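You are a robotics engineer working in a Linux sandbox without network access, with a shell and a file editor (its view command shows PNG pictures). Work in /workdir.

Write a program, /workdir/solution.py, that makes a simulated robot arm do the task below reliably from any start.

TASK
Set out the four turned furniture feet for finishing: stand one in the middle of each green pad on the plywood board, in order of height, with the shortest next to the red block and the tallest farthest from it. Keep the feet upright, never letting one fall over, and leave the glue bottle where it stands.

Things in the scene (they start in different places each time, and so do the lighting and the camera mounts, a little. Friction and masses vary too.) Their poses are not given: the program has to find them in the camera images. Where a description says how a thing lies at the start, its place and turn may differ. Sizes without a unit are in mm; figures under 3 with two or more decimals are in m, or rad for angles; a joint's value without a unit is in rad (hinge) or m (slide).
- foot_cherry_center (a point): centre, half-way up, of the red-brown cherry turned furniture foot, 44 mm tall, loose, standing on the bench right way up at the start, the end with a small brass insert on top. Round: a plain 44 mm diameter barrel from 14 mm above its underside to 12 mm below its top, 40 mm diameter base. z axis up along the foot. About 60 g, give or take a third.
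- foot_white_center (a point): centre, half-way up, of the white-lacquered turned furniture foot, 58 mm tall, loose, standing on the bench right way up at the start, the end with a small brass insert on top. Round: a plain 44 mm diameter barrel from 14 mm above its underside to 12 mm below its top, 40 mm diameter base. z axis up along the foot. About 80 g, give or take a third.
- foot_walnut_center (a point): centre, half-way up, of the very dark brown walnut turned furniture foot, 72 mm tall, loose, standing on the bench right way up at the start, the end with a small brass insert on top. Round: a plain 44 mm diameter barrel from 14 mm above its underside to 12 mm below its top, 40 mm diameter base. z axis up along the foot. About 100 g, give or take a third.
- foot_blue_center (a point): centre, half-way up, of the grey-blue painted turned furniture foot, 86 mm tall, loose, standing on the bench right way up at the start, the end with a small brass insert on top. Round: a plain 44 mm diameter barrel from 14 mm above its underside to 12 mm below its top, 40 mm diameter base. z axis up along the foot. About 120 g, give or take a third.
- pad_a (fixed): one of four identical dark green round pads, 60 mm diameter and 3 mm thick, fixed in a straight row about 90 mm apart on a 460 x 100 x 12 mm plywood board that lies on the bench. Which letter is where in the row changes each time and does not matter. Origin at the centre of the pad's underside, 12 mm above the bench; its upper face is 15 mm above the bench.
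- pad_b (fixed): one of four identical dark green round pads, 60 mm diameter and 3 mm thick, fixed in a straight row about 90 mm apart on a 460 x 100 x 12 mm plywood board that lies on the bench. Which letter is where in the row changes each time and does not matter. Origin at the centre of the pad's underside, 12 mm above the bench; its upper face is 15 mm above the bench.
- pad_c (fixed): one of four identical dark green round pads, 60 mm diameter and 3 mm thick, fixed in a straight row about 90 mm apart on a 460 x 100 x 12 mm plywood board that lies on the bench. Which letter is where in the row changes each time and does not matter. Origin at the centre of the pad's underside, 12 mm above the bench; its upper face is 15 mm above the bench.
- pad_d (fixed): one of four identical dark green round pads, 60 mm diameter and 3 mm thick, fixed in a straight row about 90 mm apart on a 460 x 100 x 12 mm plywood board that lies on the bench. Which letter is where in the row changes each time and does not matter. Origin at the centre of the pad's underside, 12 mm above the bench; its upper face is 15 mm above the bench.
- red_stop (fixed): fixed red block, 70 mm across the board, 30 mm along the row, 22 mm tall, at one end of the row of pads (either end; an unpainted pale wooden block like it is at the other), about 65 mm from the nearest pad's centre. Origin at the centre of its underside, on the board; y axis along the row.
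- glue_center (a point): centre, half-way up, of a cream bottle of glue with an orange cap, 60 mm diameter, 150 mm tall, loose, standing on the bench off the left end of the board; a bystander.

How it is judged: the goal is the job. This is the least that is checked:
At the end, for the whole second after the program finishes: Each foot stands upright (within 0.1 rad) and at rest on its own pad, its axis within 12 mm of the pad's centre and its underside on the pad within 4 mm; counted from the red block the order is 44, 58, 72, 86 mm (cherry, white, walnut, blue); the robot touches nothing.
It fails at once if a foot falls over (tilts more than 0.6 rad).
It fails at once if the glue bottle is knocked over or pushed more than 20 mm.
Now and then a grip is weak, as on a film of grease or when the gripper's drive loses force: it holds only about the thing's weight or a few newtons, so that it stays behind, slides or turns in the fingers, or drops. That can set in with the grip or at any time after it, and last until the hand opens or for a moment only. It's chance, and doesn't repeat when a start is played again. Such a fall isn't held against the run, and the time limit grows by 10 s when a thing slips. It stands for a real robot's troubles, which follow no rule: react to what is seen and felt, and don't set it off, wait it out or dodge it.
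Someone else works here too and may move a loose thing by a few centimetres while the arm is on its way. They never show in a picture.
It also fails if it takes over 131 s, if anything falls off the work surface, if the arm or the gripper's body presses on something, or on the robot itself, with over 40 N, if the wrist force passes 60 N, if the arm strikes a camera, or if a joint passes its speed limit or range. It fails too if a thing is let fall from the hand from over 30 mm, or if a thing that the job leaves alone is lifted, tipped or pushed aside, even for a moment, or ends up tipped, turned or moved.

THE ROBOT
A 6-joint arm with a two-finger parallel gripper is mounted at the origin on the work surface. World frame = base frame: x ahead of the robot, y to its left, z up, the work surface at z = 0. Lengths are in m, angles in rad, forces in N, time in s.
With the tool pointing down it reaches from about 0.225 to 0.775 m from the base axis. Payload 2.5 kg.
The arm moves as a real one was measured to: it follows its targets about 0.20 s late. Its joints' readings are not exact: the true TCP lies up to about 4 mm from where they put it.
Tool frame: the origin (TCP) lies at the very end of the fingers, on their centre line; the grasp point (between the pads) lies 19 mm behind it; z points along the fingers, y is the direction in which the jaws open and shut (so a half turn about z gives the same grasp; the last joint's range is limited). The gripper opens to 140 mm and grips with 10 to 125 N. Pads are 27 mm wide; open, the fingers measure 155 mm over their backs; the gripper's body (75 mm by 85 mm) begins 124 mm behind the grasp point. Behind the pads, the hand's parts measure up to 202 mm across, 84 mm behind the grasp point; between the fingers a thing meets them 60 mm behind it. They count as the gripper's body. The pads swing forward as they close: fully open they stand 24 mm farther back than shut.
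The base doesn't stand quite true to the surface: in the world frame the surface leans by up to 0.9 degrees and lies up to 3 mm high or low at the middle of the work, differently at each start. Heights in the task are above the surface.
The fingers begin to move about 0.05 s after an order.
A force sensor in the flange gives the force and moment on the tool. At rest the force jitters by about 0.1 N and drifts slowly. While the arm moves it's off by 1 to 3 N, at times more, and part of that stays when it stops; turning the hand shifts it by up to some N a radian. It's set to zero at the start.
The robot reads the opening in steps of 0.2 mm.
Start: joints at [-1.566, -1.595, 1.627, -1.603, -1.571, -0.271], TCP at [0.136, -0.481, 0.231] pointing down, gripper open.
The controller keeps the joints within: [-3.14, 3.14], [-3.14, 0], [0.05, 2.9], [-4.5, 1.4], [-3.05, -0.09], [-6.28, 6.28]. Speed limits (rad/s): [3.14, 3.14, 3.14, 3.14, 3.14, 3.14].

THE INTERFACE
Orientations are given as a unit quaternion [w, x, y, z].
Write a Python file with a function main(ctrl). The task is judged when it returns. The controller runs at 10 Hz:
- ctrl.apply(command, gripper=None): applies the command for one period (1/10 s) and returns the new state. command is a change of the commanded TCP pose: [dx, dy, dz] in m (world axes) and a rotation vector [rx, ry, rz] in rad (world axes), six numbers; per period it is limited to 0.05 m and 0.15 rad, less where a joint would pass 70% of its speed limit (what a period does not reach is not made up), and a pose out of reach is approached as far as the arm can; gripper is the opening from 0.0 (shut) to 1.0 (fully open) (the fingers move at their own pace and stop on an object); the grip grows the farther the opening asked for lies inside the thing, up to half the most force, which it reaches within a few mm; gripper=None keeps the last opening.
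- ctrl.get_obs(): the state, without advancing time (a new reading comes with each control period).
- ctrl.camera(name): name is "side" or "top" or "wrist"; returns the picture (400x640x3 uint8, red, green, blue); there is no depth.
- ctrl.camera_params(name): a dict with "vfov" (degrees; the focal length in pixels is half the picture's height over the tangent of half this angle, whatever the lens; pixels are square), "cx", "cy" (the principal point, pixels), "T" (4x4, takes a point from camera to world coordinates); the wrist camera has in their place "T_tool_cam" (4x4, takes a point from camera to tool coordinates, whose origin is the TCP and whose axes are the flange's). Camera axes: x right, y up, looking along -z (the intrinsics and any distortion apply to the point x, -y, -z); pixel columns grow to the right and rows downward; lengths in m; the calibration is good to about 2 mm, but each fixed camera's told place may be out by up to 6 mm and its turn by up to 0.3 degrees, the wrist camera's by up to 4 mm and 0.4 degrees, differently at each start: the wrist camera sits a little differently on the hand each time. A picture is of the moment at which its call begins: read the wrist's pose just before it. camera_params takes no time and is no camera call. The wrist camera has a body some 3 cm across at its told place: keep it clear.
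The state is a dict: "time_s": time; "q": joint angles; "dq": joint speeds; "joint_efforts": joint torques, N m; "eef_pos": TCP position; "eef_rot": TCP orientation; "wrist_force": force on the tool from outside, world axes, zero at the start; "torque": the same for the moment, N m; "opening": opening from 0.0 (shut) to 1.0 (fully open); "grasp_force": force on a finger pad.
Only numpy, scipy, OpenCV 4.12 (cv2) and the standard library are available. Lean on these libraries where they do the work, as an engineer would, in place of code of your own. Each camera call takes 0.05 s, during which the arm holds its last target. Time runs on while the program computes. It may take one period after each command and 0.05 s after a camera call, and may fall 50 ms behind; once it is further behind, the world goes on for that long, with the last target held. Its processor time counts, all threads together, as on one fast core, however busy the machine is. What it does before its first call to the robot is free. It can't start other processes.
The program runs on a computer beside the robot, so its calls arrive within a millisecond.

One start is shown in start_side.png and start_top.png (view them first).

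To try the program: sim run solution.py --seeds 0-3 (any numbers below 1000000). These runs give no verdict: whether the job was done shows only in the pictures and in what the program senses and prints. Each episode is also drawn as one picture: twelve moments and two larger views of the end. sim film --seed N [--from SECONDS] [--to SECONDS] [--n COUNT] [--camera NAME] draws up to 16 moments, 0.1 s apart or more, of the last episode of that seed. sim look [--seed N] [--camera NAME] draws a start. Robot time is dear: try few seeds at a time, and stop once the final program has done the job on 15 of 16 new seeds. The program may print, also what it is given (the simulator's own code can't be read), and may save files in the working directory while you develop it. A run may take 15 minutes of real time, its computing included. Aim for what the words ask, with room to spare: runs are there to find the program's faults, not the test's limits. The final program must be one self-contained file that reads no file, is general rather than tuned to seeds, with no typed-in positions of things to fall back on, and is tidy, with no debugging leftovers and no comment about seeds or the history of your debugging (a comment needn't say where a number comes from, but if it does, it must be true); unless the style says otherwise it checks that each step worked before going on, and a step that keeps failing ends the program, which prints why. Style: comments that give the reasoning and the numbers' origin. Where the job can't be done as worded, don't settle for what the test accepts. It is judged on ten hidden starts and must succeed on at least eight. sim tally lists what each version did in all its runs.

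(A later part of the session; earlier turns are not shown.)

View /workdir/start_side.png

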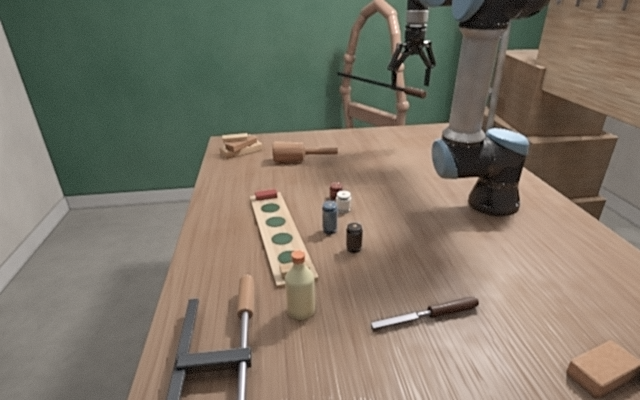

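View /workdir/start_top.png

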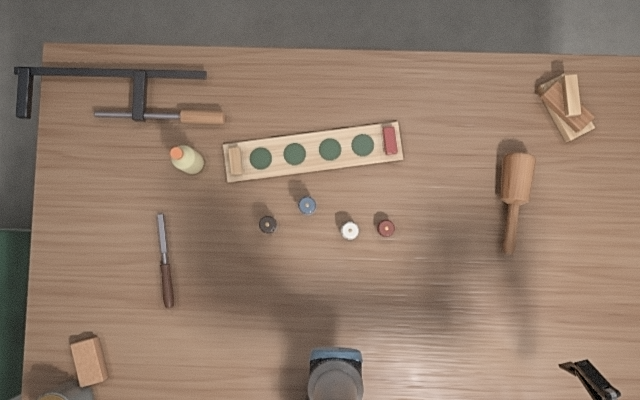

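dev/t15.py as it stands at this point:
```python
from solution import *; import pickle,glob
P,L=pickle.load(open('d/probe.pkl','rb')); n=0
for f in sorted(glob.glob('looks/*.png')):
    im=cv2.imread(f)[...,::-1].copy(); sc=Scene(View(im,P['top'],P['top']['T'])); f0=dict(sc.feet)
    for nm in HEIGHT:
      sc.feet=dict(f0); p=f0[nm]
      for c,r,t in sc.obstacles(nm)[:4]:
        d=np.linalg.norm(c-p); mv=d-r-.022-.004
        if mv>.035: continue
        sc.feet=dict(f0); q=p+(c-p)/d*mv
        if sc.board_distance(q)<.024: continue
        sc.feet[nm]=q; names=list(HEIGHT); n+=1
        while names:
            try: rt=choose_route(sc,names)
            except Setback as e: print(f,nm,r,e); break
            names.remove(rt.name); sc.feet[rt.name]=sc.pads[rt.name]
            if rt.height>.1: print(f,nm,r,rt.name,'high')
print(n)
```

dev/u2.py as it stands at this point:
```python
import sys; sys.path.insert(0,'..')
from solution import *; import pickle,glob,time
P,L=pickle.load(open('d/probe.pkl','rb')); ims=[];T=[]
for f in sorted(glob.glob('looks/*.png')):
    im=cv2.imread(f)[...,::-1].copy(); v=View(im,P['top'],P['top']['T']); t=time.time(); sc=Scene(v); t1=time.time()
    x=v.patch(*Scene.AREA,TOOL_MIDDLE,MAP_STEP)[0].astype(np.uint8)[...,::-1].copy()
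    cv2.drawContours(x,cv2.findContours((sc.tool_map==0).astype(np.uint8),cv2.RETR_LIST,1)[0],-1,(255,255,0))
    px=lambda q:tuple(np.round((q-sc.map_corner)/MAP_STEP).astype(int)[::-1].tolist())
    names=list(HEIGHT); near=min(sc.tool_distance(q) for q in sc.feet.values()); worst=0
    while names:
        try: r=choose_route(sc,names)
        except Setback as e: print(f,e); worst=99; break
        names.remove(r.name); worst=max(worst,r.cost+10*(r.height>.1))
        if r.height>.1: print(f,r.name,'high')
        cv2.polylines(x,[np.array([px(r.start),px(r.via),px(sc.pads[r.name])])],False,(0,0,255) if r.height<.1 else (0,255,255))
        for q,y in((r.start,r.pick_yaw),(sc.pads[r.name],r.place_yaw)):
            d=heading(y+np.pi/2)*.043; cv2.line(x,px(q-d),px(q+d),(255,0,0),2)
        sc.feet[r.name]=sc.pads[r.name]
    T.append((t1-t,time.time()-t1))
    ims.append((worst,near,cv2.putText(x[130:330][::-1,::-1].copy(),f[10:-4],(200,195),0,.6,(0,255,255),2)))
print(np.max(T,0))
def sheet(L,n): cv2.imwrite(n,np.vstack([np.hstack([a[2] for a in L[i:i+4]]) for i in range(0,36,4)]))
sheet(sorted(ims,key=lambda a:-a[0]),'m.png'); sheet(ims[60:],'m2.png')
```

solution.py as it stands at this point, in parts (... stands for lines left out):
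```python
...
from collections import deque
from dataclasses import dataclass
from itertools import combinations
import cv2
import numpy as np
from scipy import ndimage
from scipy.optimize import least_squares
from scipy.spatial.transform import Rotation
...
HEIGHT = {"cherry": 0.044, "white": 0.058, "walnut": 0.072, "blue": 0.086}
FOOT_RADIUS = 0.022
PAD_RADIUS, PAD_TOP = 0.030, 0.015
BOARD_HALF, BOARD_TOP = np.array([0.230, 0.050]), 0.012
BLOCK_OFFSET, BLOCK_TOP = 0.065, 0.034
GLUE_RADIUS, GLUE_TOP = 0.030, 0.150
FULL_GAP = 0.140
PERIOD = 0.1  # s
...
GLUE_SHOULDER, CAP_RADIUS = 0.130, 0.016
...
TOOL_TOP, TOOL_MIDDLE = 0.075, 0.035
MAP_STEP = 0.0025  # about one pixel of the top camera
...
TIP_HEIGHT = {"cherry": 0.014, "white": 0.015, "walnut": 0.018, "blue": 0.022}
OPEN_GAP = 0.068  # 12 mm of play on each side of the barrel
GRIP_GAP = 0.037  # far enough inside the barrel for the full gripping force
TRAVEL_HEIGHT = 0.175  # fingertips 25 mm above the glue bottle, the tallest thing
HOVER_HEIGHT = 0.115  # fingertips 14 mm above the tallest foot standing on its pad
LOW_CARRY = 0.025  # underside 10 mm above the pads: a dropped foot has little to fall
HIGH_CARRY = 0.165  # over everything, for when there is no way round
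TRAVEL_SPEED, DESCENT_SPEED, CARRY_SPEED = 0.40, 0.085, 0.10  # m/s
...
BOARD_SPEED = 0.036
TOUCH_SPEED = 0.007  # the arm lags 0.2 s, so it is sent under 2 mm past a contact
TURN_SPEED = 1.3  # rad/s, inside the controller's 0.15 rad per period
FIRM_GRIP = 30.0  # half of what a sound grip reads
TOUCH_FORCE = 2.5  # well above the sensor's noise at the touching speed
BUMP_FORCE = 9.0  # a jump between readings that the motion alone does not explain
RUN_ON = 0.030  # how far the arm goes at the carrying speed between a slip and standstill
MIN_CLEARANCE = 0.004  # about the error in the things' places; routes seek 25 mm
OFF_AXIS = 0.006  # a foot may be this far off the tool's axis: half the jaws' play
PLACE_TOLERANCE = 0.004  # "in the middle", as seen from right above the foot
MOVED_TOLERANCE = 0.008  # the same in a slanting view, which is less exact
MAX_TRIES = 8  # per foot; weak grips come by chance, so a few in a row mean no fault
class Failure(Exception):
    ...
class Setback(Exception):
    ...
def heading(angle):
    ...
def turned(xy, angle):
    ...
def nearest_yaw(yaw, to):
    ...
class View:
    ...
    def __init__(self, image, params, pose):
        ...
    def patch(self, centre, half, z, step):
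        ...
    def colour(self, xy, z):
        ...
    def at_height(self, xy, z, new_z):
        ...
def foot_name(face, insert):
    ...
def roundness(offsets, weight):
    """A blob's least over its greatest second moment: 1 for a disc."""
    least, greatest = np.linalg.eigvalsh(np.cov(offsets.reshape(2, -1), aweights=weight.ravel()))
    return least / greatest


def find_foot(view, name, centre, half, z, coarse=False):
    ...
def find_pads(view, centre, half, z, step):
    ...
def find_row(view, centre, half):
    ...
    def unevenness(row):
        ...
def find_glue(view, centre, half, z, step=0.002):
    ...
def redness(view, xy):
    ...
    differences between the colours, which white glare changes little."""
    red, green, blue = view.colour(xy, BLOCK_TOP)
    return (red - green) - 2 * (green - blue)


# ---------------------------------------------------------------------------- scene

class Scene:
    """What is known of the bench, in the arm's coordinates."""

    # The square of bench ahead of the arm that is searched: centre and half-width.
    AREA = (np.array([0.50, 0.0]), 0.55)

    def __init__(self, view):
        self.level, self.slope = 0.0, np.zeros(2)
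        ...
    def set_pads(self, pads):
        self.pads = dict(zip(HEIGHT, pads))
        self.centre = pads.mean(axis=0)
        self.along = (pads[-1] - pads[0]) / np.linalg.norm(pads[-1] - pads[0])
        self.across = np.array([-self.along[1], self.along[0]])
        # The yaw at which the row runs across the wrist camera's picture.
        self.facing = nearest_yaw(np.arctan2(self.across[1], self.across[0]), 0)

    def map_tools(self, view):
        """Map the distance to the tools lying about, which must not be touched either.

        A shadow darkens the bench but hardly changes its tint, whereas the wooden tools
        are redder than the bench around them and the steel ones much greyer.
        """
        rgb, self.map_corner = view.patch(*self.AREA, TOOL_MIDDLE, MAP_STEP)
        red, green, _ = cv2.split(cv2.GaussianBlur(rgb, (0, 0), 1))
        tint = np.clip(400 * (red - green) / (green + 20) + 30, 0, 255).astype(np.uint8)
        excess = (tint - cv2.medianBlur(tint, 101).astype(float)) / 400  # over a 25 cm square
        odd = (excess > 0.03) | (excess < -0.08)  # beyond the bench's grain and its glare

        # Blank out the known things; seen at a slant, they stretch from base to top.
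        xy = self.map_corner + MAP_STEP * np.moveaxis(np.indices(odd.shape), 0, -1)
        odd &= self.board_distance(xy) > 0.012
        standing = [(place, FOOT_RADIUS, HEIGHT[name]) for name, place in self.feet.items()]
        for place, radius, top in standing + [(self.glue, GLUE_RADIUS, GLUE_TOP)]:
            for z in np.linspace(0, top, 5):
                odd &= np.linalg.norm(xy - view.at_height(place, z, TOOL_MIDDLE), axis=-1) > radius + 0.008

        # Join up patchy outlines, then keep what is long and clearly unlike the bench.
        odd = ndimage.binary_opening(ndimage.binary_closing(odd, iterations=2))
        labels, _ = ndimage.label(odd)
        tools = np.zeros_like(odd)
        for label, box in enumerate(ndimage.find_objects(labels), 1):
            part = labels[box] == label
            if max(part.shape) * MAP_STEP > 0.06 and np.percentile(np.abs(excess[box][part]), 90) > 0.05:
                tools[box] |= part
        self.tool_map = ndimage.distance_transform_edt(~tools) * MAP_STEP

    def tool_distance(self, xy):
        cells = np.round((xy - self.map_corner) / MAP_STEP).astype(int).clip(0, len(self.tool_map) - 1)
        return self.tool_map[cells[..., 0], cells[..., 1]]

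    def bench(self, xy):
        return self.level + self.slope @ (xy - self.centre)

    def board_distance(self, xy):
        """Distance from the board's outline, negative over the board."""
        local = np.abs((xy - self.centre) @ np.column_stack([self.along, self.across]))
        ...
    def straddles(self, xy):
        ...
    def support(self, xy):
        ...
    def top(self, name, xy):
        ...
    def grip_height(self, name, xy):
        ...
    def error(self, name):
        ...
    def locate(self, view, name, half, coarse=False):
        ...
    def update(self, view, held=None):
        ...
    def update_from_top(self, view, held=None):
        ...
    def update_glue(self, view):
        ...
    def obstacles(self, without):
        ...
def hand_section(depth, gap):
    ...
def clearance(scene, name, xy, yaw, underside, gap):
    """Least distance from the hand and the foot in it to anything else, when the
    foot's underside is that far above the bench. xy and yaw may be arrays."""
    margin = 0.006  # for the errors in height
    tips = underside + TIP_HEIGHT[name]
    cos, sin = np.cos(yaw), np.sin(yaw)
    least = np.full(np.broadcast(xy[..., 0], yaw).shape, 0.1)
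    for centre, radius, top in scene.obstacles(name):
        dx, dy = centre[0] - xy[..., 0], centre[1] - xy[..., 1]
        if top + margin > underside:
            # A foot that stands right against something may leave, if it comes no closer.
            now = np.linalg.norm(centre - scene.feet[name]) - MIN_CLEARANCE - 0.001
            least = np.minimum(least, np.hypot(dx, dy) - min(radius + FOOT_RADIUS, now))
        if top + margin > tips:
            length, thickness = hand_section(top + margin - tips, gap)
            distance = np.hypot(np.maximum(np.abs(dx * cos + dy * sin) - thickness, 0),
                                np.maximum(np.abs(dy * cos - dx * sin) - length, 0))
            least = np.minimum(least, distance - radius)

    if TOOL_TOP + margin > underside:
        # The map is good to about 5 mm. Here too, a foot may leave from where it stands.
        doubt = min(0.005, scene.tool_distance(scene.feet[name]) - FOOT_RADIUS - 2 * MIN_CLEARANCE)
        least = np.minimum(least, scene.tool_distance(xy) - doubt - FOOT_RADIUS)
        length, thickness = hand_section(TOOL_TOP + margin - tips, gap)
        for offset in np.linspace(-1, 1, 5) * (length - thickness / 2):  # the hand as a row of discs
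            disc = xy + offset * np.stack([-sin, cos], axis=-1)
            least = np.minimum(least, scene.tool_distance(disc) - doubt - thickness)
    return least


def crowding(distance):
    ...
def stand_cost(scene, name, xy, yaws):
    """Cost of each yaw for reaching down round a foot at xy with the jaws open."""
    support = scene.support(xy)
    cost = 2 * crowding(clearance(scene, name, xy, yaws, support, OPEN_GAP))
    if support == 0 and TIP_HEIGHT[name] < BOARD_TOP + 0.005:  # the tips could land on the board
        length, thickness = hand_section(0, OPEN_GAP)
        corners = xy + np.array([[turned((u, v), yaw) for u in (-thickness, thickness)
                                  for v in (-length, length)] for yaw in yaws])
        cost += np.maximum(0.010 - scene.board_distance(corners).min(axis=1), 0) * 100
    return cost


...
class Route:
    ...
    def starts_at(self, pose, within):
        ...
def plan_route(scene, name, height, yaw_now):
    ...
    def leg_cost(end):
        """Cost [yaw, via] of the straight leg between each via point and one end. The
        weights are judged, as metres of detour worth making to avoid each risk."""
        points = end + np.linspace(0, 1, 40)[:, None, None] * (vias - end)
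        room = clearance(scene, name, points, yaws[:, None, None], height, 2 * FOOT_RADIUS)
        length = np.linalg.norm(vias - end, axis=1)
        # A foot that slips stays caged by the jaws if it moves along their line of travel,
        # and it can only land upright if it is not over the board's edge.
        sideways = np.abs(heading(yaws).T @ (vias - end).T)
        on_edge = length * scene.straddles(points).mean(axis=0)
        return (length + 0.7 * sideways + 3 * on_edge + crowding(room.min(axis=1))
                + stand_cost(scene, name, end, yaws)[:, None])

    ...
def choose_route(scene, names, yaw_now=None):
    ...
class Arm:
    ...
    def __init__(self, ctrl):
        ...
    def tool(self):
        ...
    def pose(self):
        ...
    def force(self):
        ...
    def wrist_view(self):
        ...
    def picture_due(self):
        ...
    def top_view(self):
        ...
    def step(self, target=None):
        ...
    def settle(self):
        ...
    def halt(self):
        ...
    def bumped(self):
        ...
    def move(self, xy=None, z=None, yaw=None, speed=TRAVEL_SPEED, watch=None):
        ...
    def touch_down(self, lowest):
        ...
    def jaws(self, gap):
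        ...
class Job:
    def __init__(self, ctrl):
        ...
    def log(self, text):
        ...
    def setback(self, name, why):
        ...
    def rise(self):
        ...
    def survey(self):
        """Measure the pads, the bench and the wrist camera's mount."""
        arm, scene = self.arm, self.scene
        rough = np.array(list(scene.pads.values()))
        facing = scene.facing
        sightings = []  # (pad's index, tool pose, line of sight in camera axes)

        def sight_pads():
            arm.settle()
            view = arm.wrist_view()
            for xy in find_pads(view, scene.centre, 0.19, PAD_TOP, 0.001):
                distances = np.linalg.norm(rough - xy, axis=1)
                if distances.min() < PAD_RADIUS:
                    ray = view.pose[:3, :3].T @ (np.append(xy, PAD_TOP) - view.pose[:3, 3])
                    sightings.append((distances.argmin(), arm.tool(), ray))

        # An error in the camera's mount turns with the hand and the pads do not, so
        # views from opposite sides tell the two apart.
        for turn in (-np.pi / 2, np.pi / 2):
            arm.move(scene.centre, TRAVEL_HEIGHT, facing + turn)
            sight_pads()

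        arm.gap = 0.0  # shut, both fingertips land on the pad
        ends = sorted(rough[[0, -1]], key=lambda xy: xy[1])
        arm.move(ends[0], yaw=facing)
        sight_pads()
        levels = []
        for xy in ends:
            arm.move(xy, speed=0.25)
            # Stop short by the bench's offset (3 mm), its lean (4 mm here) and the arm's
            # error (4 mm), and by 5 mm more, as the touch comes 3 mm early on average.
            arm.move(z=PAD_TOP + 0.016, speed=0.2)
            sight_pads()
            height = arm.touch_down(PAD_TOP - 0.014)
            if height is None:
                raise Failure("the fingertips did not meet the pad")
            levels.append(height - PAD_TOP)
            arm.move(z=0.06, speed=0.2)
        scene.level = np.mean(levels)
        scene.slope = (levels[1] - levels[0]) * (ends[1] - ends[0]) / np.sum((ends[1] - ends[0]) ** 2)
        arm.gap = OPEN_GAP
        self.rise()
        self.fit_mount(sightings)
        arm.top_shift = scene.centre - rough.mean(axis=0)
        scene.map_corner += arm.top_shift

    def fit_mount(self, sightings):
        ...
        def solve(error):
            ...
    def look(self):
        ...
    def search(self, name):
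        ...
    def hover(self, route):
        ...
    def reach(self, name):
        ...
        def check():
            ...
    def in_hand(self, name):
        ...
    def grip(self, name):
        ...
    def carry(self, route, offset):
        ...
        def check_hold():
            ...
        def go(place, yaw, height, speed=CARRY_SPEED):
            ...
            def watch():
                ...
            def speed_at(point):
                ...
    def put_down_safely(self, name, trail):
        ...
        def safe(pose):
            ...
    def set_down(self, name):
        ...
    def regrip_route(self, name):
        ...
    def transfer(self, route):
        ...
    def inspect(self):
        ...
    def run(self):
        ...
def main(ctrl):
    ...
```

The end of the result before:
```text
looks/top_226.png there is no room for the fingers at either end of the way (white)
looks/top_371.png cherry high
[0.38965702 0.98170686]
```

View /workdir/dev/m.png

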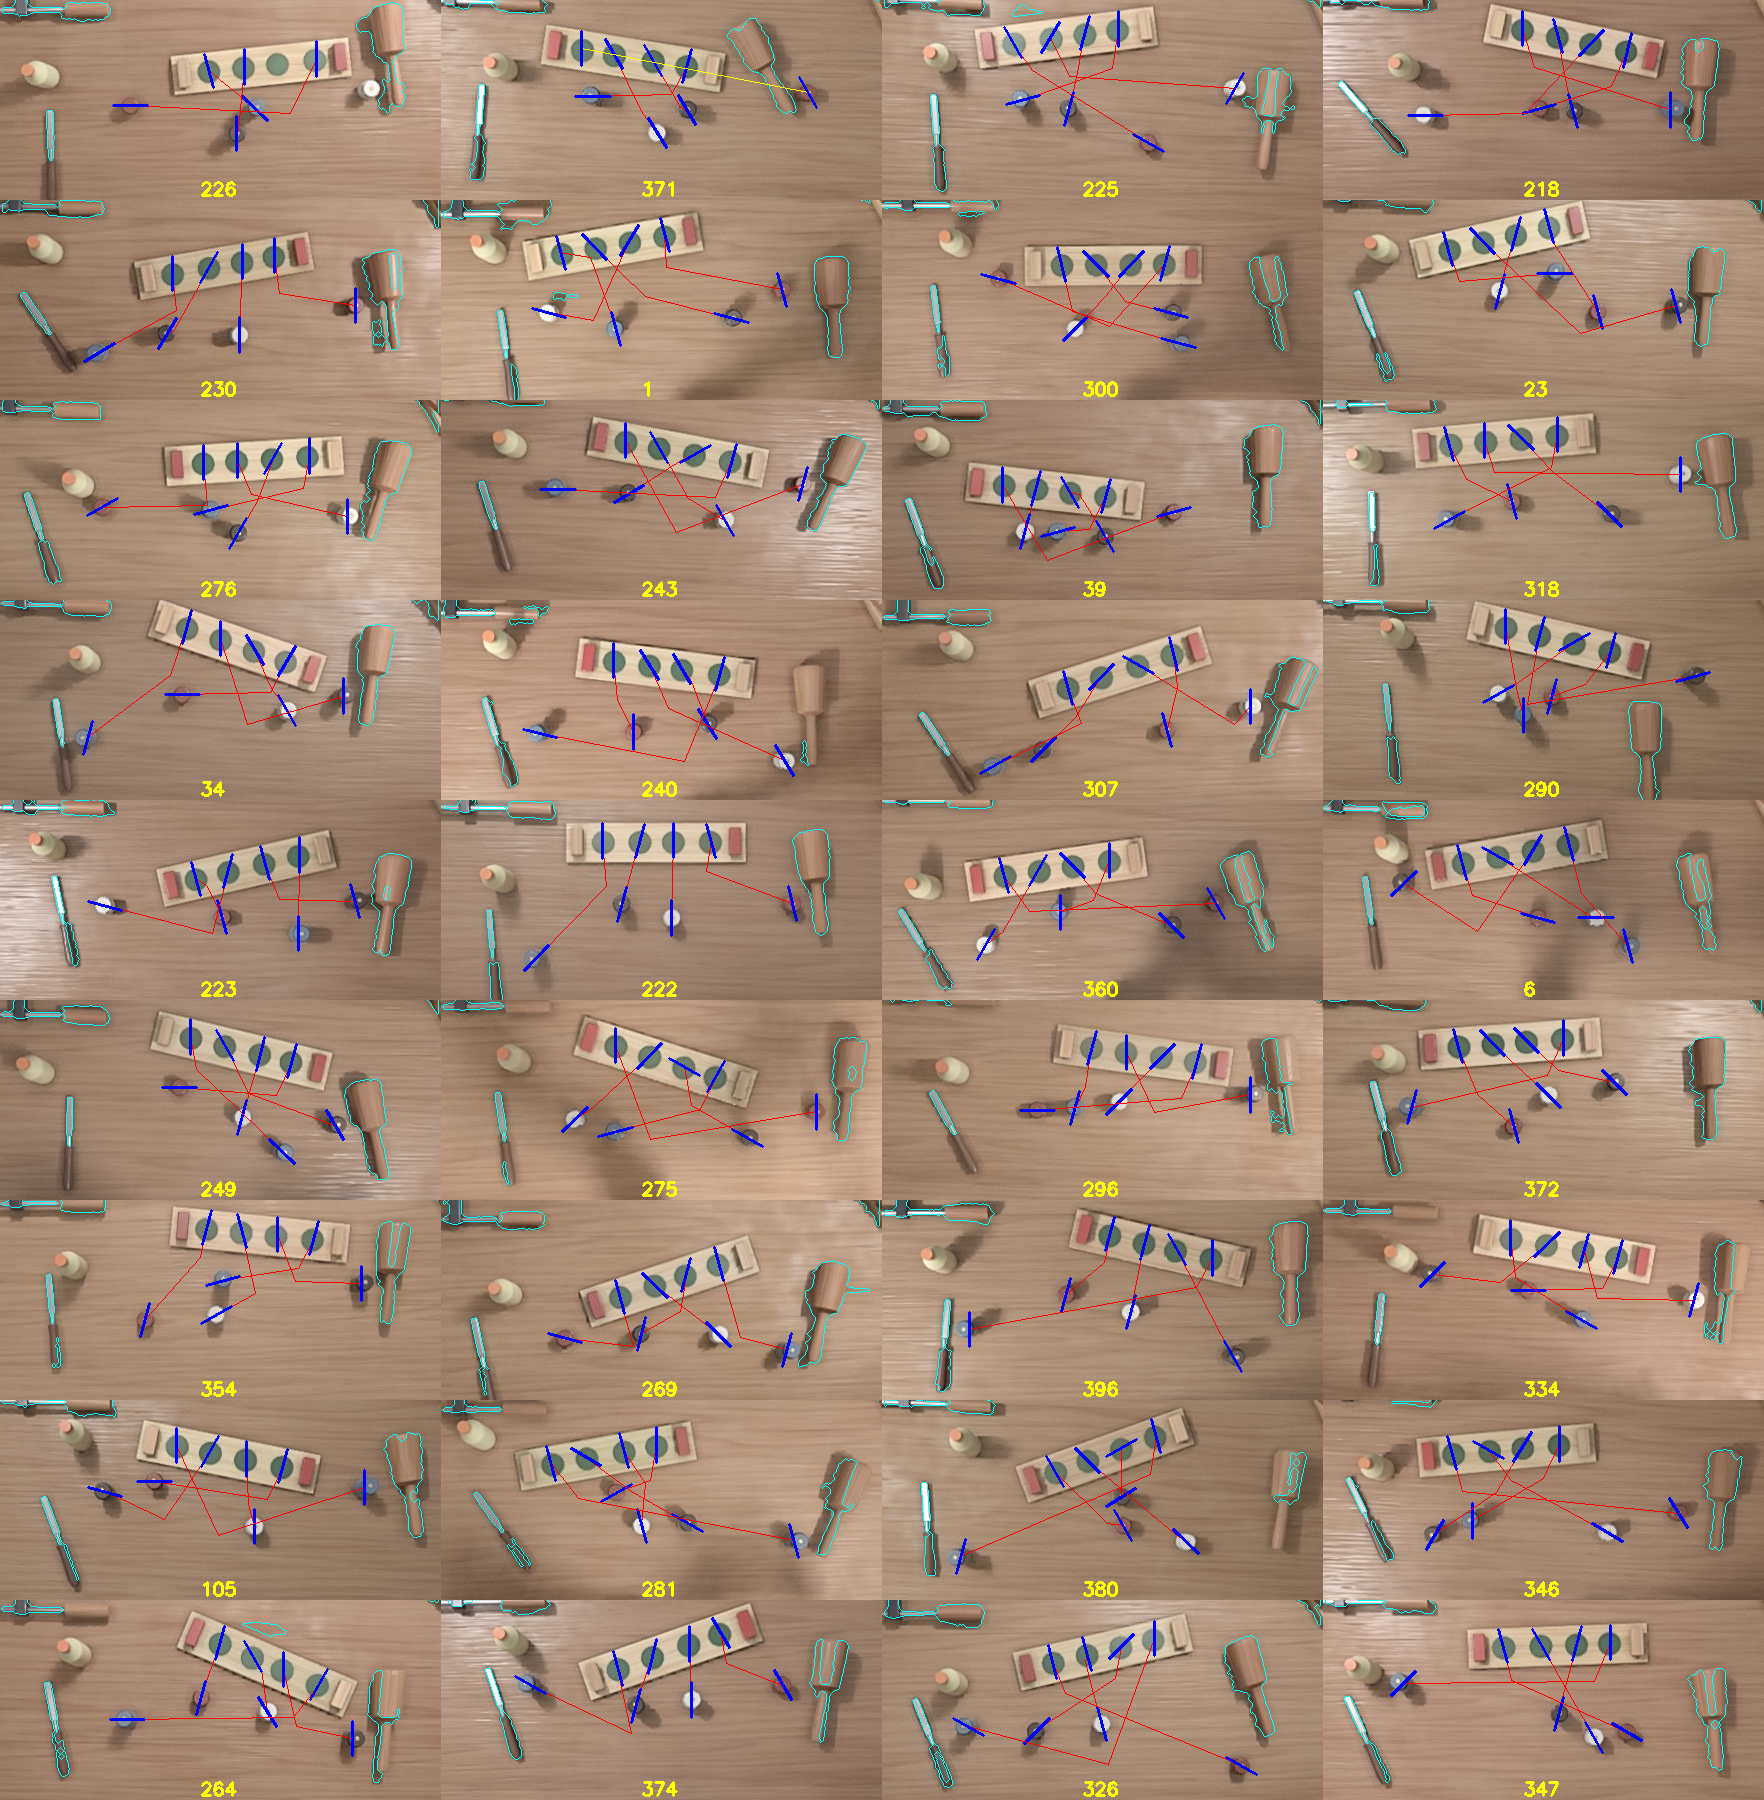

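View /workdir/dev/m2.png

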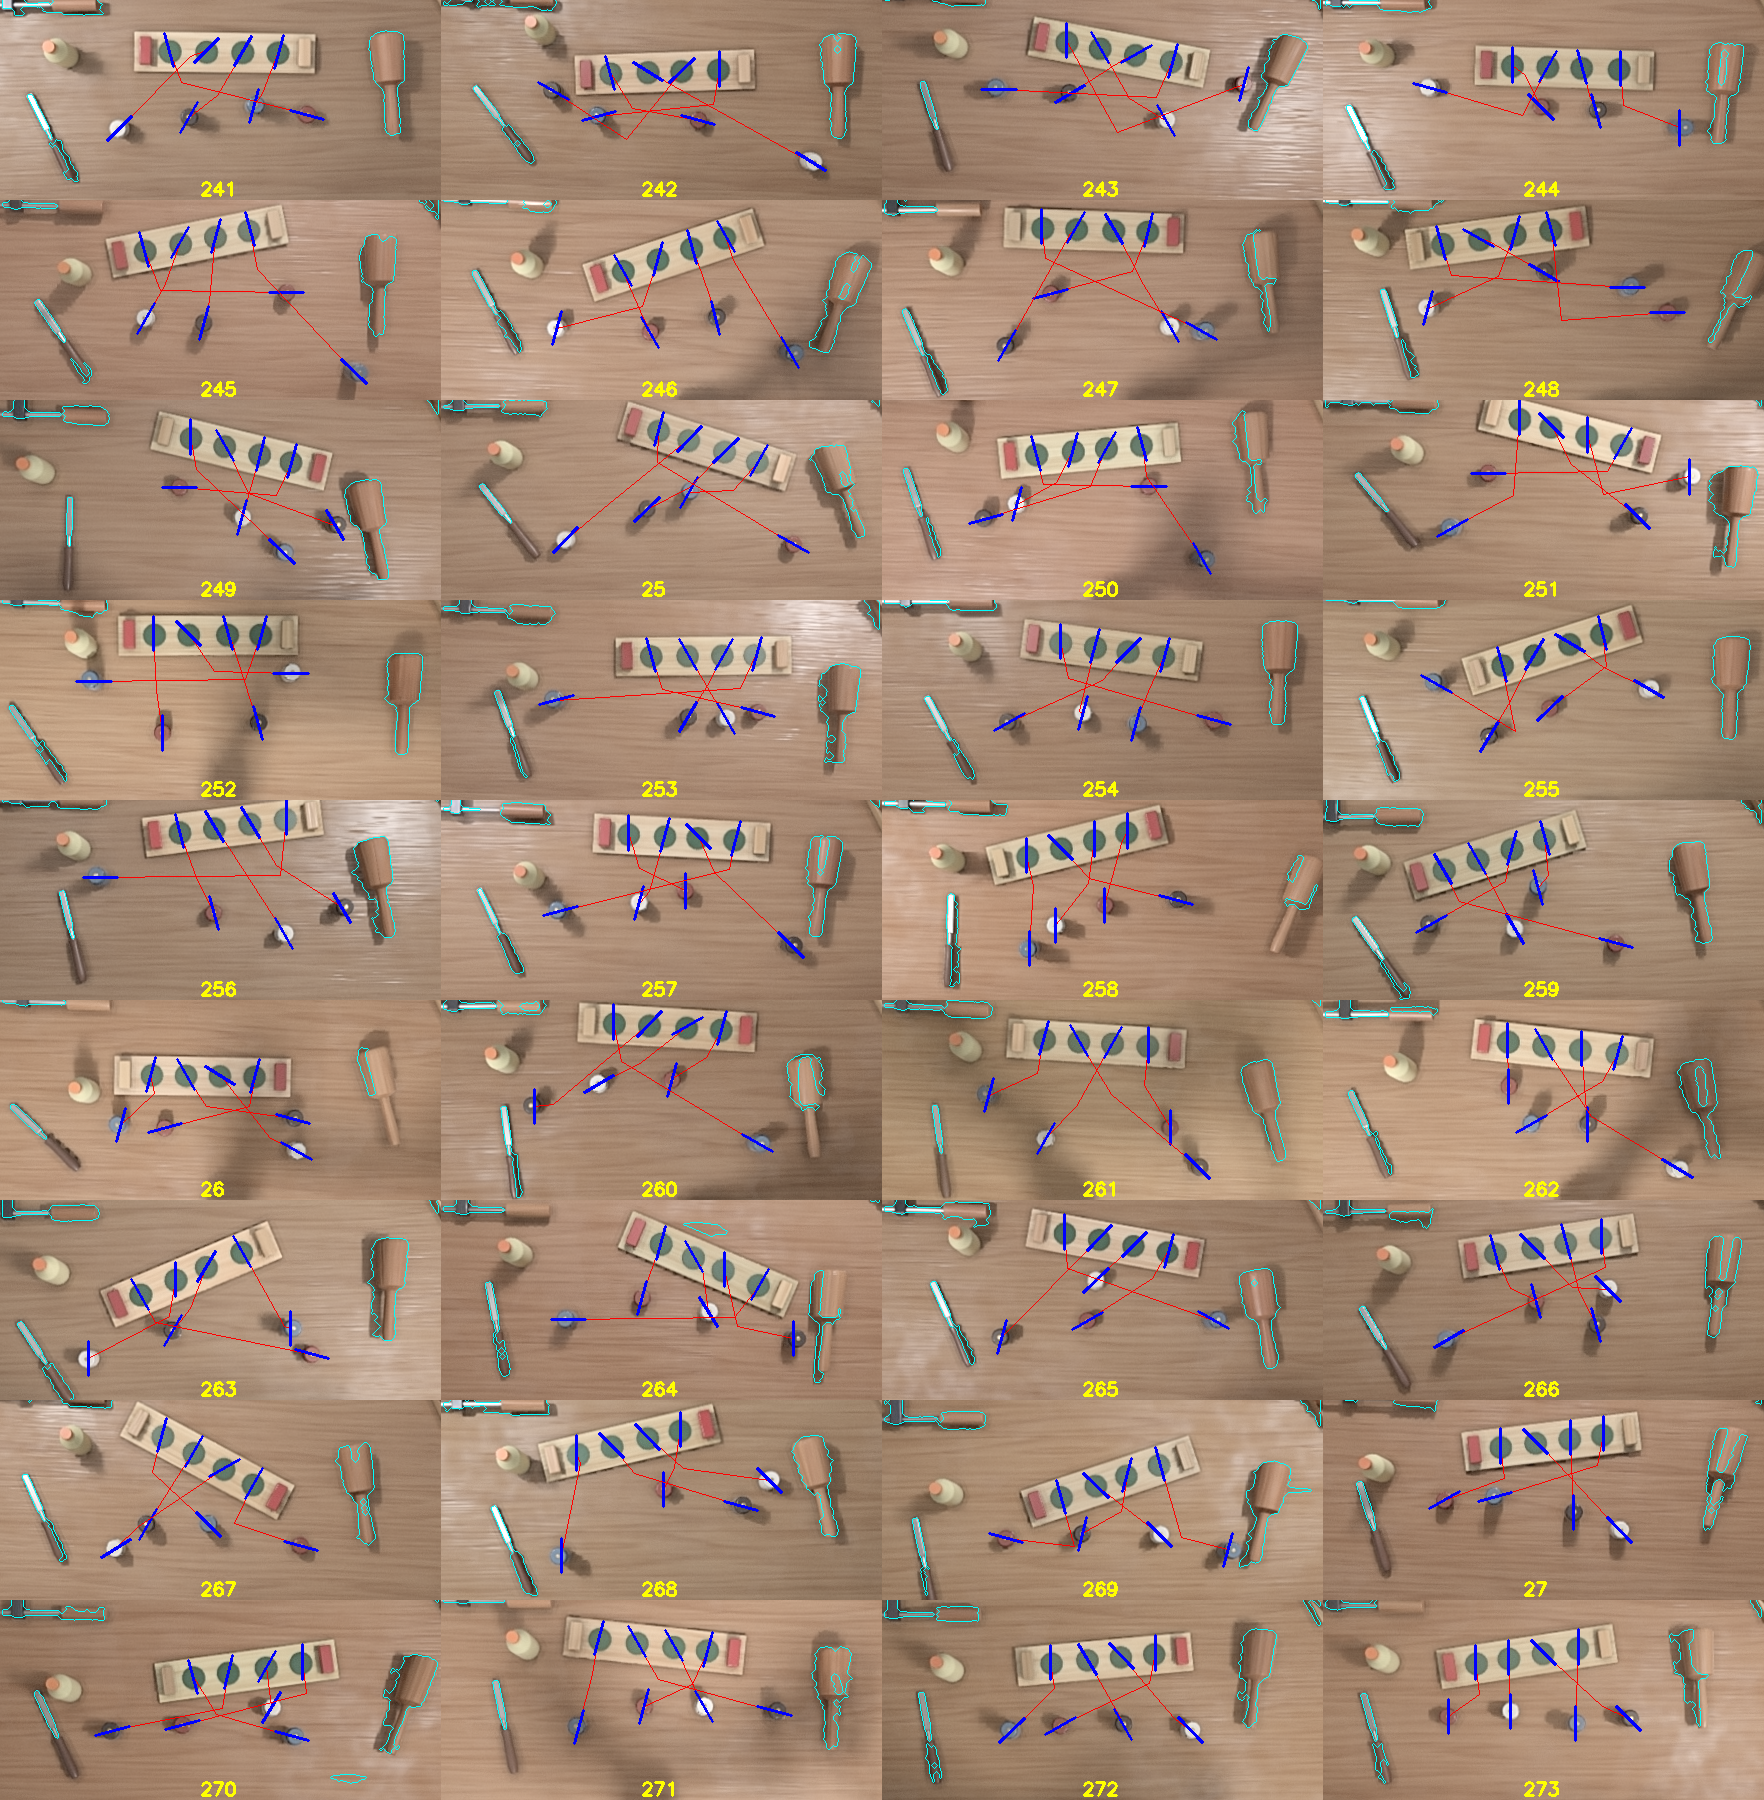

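```bash
cd /workdir; python3 - <<'E'
s=open('solution.py').read()
def rep(a,b):
    global s
    assert s.count(a)==1,a
    s=s.replace(a,b)
a=s.index("    def map_tools("); b=s.index("    def bench(")
s=s[:a]+'''    def map_tools(self, view):
        """Map the tools lying about, which must not be touched either, in two ways.

        A shadow hardly changes the bench's tint, whereas the wooden tools are redder and
        the steel ones much greyer: what differs in tint is a firm obstacle. Some light
        hides a handle's tint, though. Sharp edges still show it, but they show shadows
        as well, so they only steer the choice of route.
        """
        rgb, corner = view.patch(*self.AREA, TOOL_MIDDLE, MAP_STEP)
        rgb = cv2.GaussianBlur(rgb, (0, 0), 1)

        # Blank out the known things; seen at a slant, they stretch from base to top.
        xy = corner + MAP_STEP * np.moveaxis(np.indices(rgb.shape[:2]), 0, -1)
        unknown = self.board_distance(xy) > 0.016
        standing = [(place, FOOT_RADIUS, HEIGHT[name]) for name, place in self.feet.items()]
        for place, radius, top in standing + [(self.glue, GLUE_RADIUS, GLUE_TOP)]:
            for z in np.linspace(0, top, 5):
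                unknown &= np.linalg.norm(xy - view.at_height(place, z, TOOL_MIDDLE), axis=-1) > radius + 0.008

        # The cuts were set just beyond what the bench's grain and glare reach.
        red, green, _ = cv2.split(rgb)
        tint = np.clip(400 * (red - green) / (green + 20) + 30, 0, 255).astype(np.uint8)
        excess = (tint - cv2.medianBlur(tint, 101).astype(float)) / 400  # over a 25 cm square
        odd = unknown & ((excess > 0.03) | (excess < -0.08))
        odd = ndimage.binary_opening(ndimage.binary_closing(odd, iterations=2))  # join up patches
        self.tools = DistanceMap(long_parts(odd, 0.06, np.abs(excess) > 0.05), corner)
        edges = unknown & (np.hypot(*np.gradient(np.log(rgb.sum(axis=2) + 30))) > 0.045)
        self.edges = DistanceMap(long_parts(edges, 0.09, edges), corner)  # longer than a foot's shadow

'''+s[b:]
rep('''class Scene:
''','''def long_parts(mask, length, certain):
    """The connected parts of a map that are this long, and at least a tenth certain."""
    labels, _ = ndimage.label(mask, np.ones((3, 3)))
    kept = np.zeros_like(mask)
    for label, box in enumerate(ndimage.find_objects(labels), 1):
        part = labels[box] == label
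        if max(part.shape) * MAP_STEP > length and certain[box][part].mean() > 0.1:
            kept[box] |= part
    return kept


class DistanceMap:
    """Distance from any place on the bench to the nearest marked cell of a square map."""

    def __init__(self, marked, corner):
        self.grid, self.corner = ndimage.distance_transform_edt(~marked) * MAP_STEP, corner.copy()

    def distance(self, xy):
        cells = np.round((xy - self.corner) / MAP_STEP).astype(int).clip(0, len(self.grid) - 1)
        return self.grid[cells[..., 0], cells[..., 1]]


class Scene:
''')
s=s.replace("scene.tool_distance(","scene.tools.distance(")
a=s.index("        length, thickness = hand_section(TOOL_TOP"); b=s.index("    return least\n")
s=s[:a]+'''
        def gap_to_tools(depth):
            length, thickness = hand_section(depth, gap)
            discs = (xy + offset * np.stack([-sin, cos], axis=-1)  # the hand as a row of discs
                     for offset in np.linspace(-1, 1, 5) * (length - thickness / 2))
            return np.min([scene.tools.distance(disc) for disc in discs], axis=0) - doubt - thickness

        # Most of a tool is too low for the brackets, so having one above it counts as
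        # a near miss: shunned, but allowed if nothing else is possible.
        upper = gap_to_tools(TOOL_TOP + margin - tips)
        least = np.minimum(least, np.minimum(gap_to_tools(0), np.maximum(upper, 0.007 + 0.1 * upper)))
'''+s[b:]
a=s.index("    if support == 0 and TIP"); b=s.index("    return cost\n")
s=s[:a]+'''    if support == 0:
        length, thickness = hand_section(0, OPEN_GAP)
        corners = xy + np.array([[turned((u, v), yaw) for u in (-thickness, thickness)
                                  for v in (-length, length)] for yaw in yaws])
        cost += np.maximum(0.025 - scene.edges.distance(corners), 0).sum(axis=1) * 20
        if TIP_HEIGHT[name] < BOARD_TOP + 0.005:  # the fingertips could land on the board
            cost += np.maximum(0.010 - scene.board_distance(corners).min(axis=1), 0) * 100
'''+s[b:]
rep('''        return (length + 0.7 * sideways + 3 * on_edge + crowding''','''        near_edges = length * np.maximum(1 - scene.edges.distance(points) / 0.04, 0).mean(axis=0)
        return (length + 0.7 * sideways + 3 * on_edge + 20 * near_edges + crowding''')
rep('''        scene.map_corner += arm.top_shift
''','''        scene.tools.corner += arm.top_shift
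        scene.edges.corner += arm.top_shift
''')
open('solution.py','w').write(s)
E
cd dev; sed -i 's/sc.tool_map==0/sc.tools.grid==0/; s/sc.map_corner/sc.tools.corner/; s/sc.tool_distance/sc.tools.distance/; s/^    px=lambda/    x[(sc.edges.grid==0)\&(sc.tools.grid>0)]=(255,0,255)\n    px=lambda/' u2.py; python3 u2.py; sed -i '1s/^/import sys; sys.path.insert(0,"..")\n/' t15.py; python3 t15.py
```

View /workdir/dev/m.png

```text
looks/top_371.png cherry high
[0.46084905 2.21468496]
64
```

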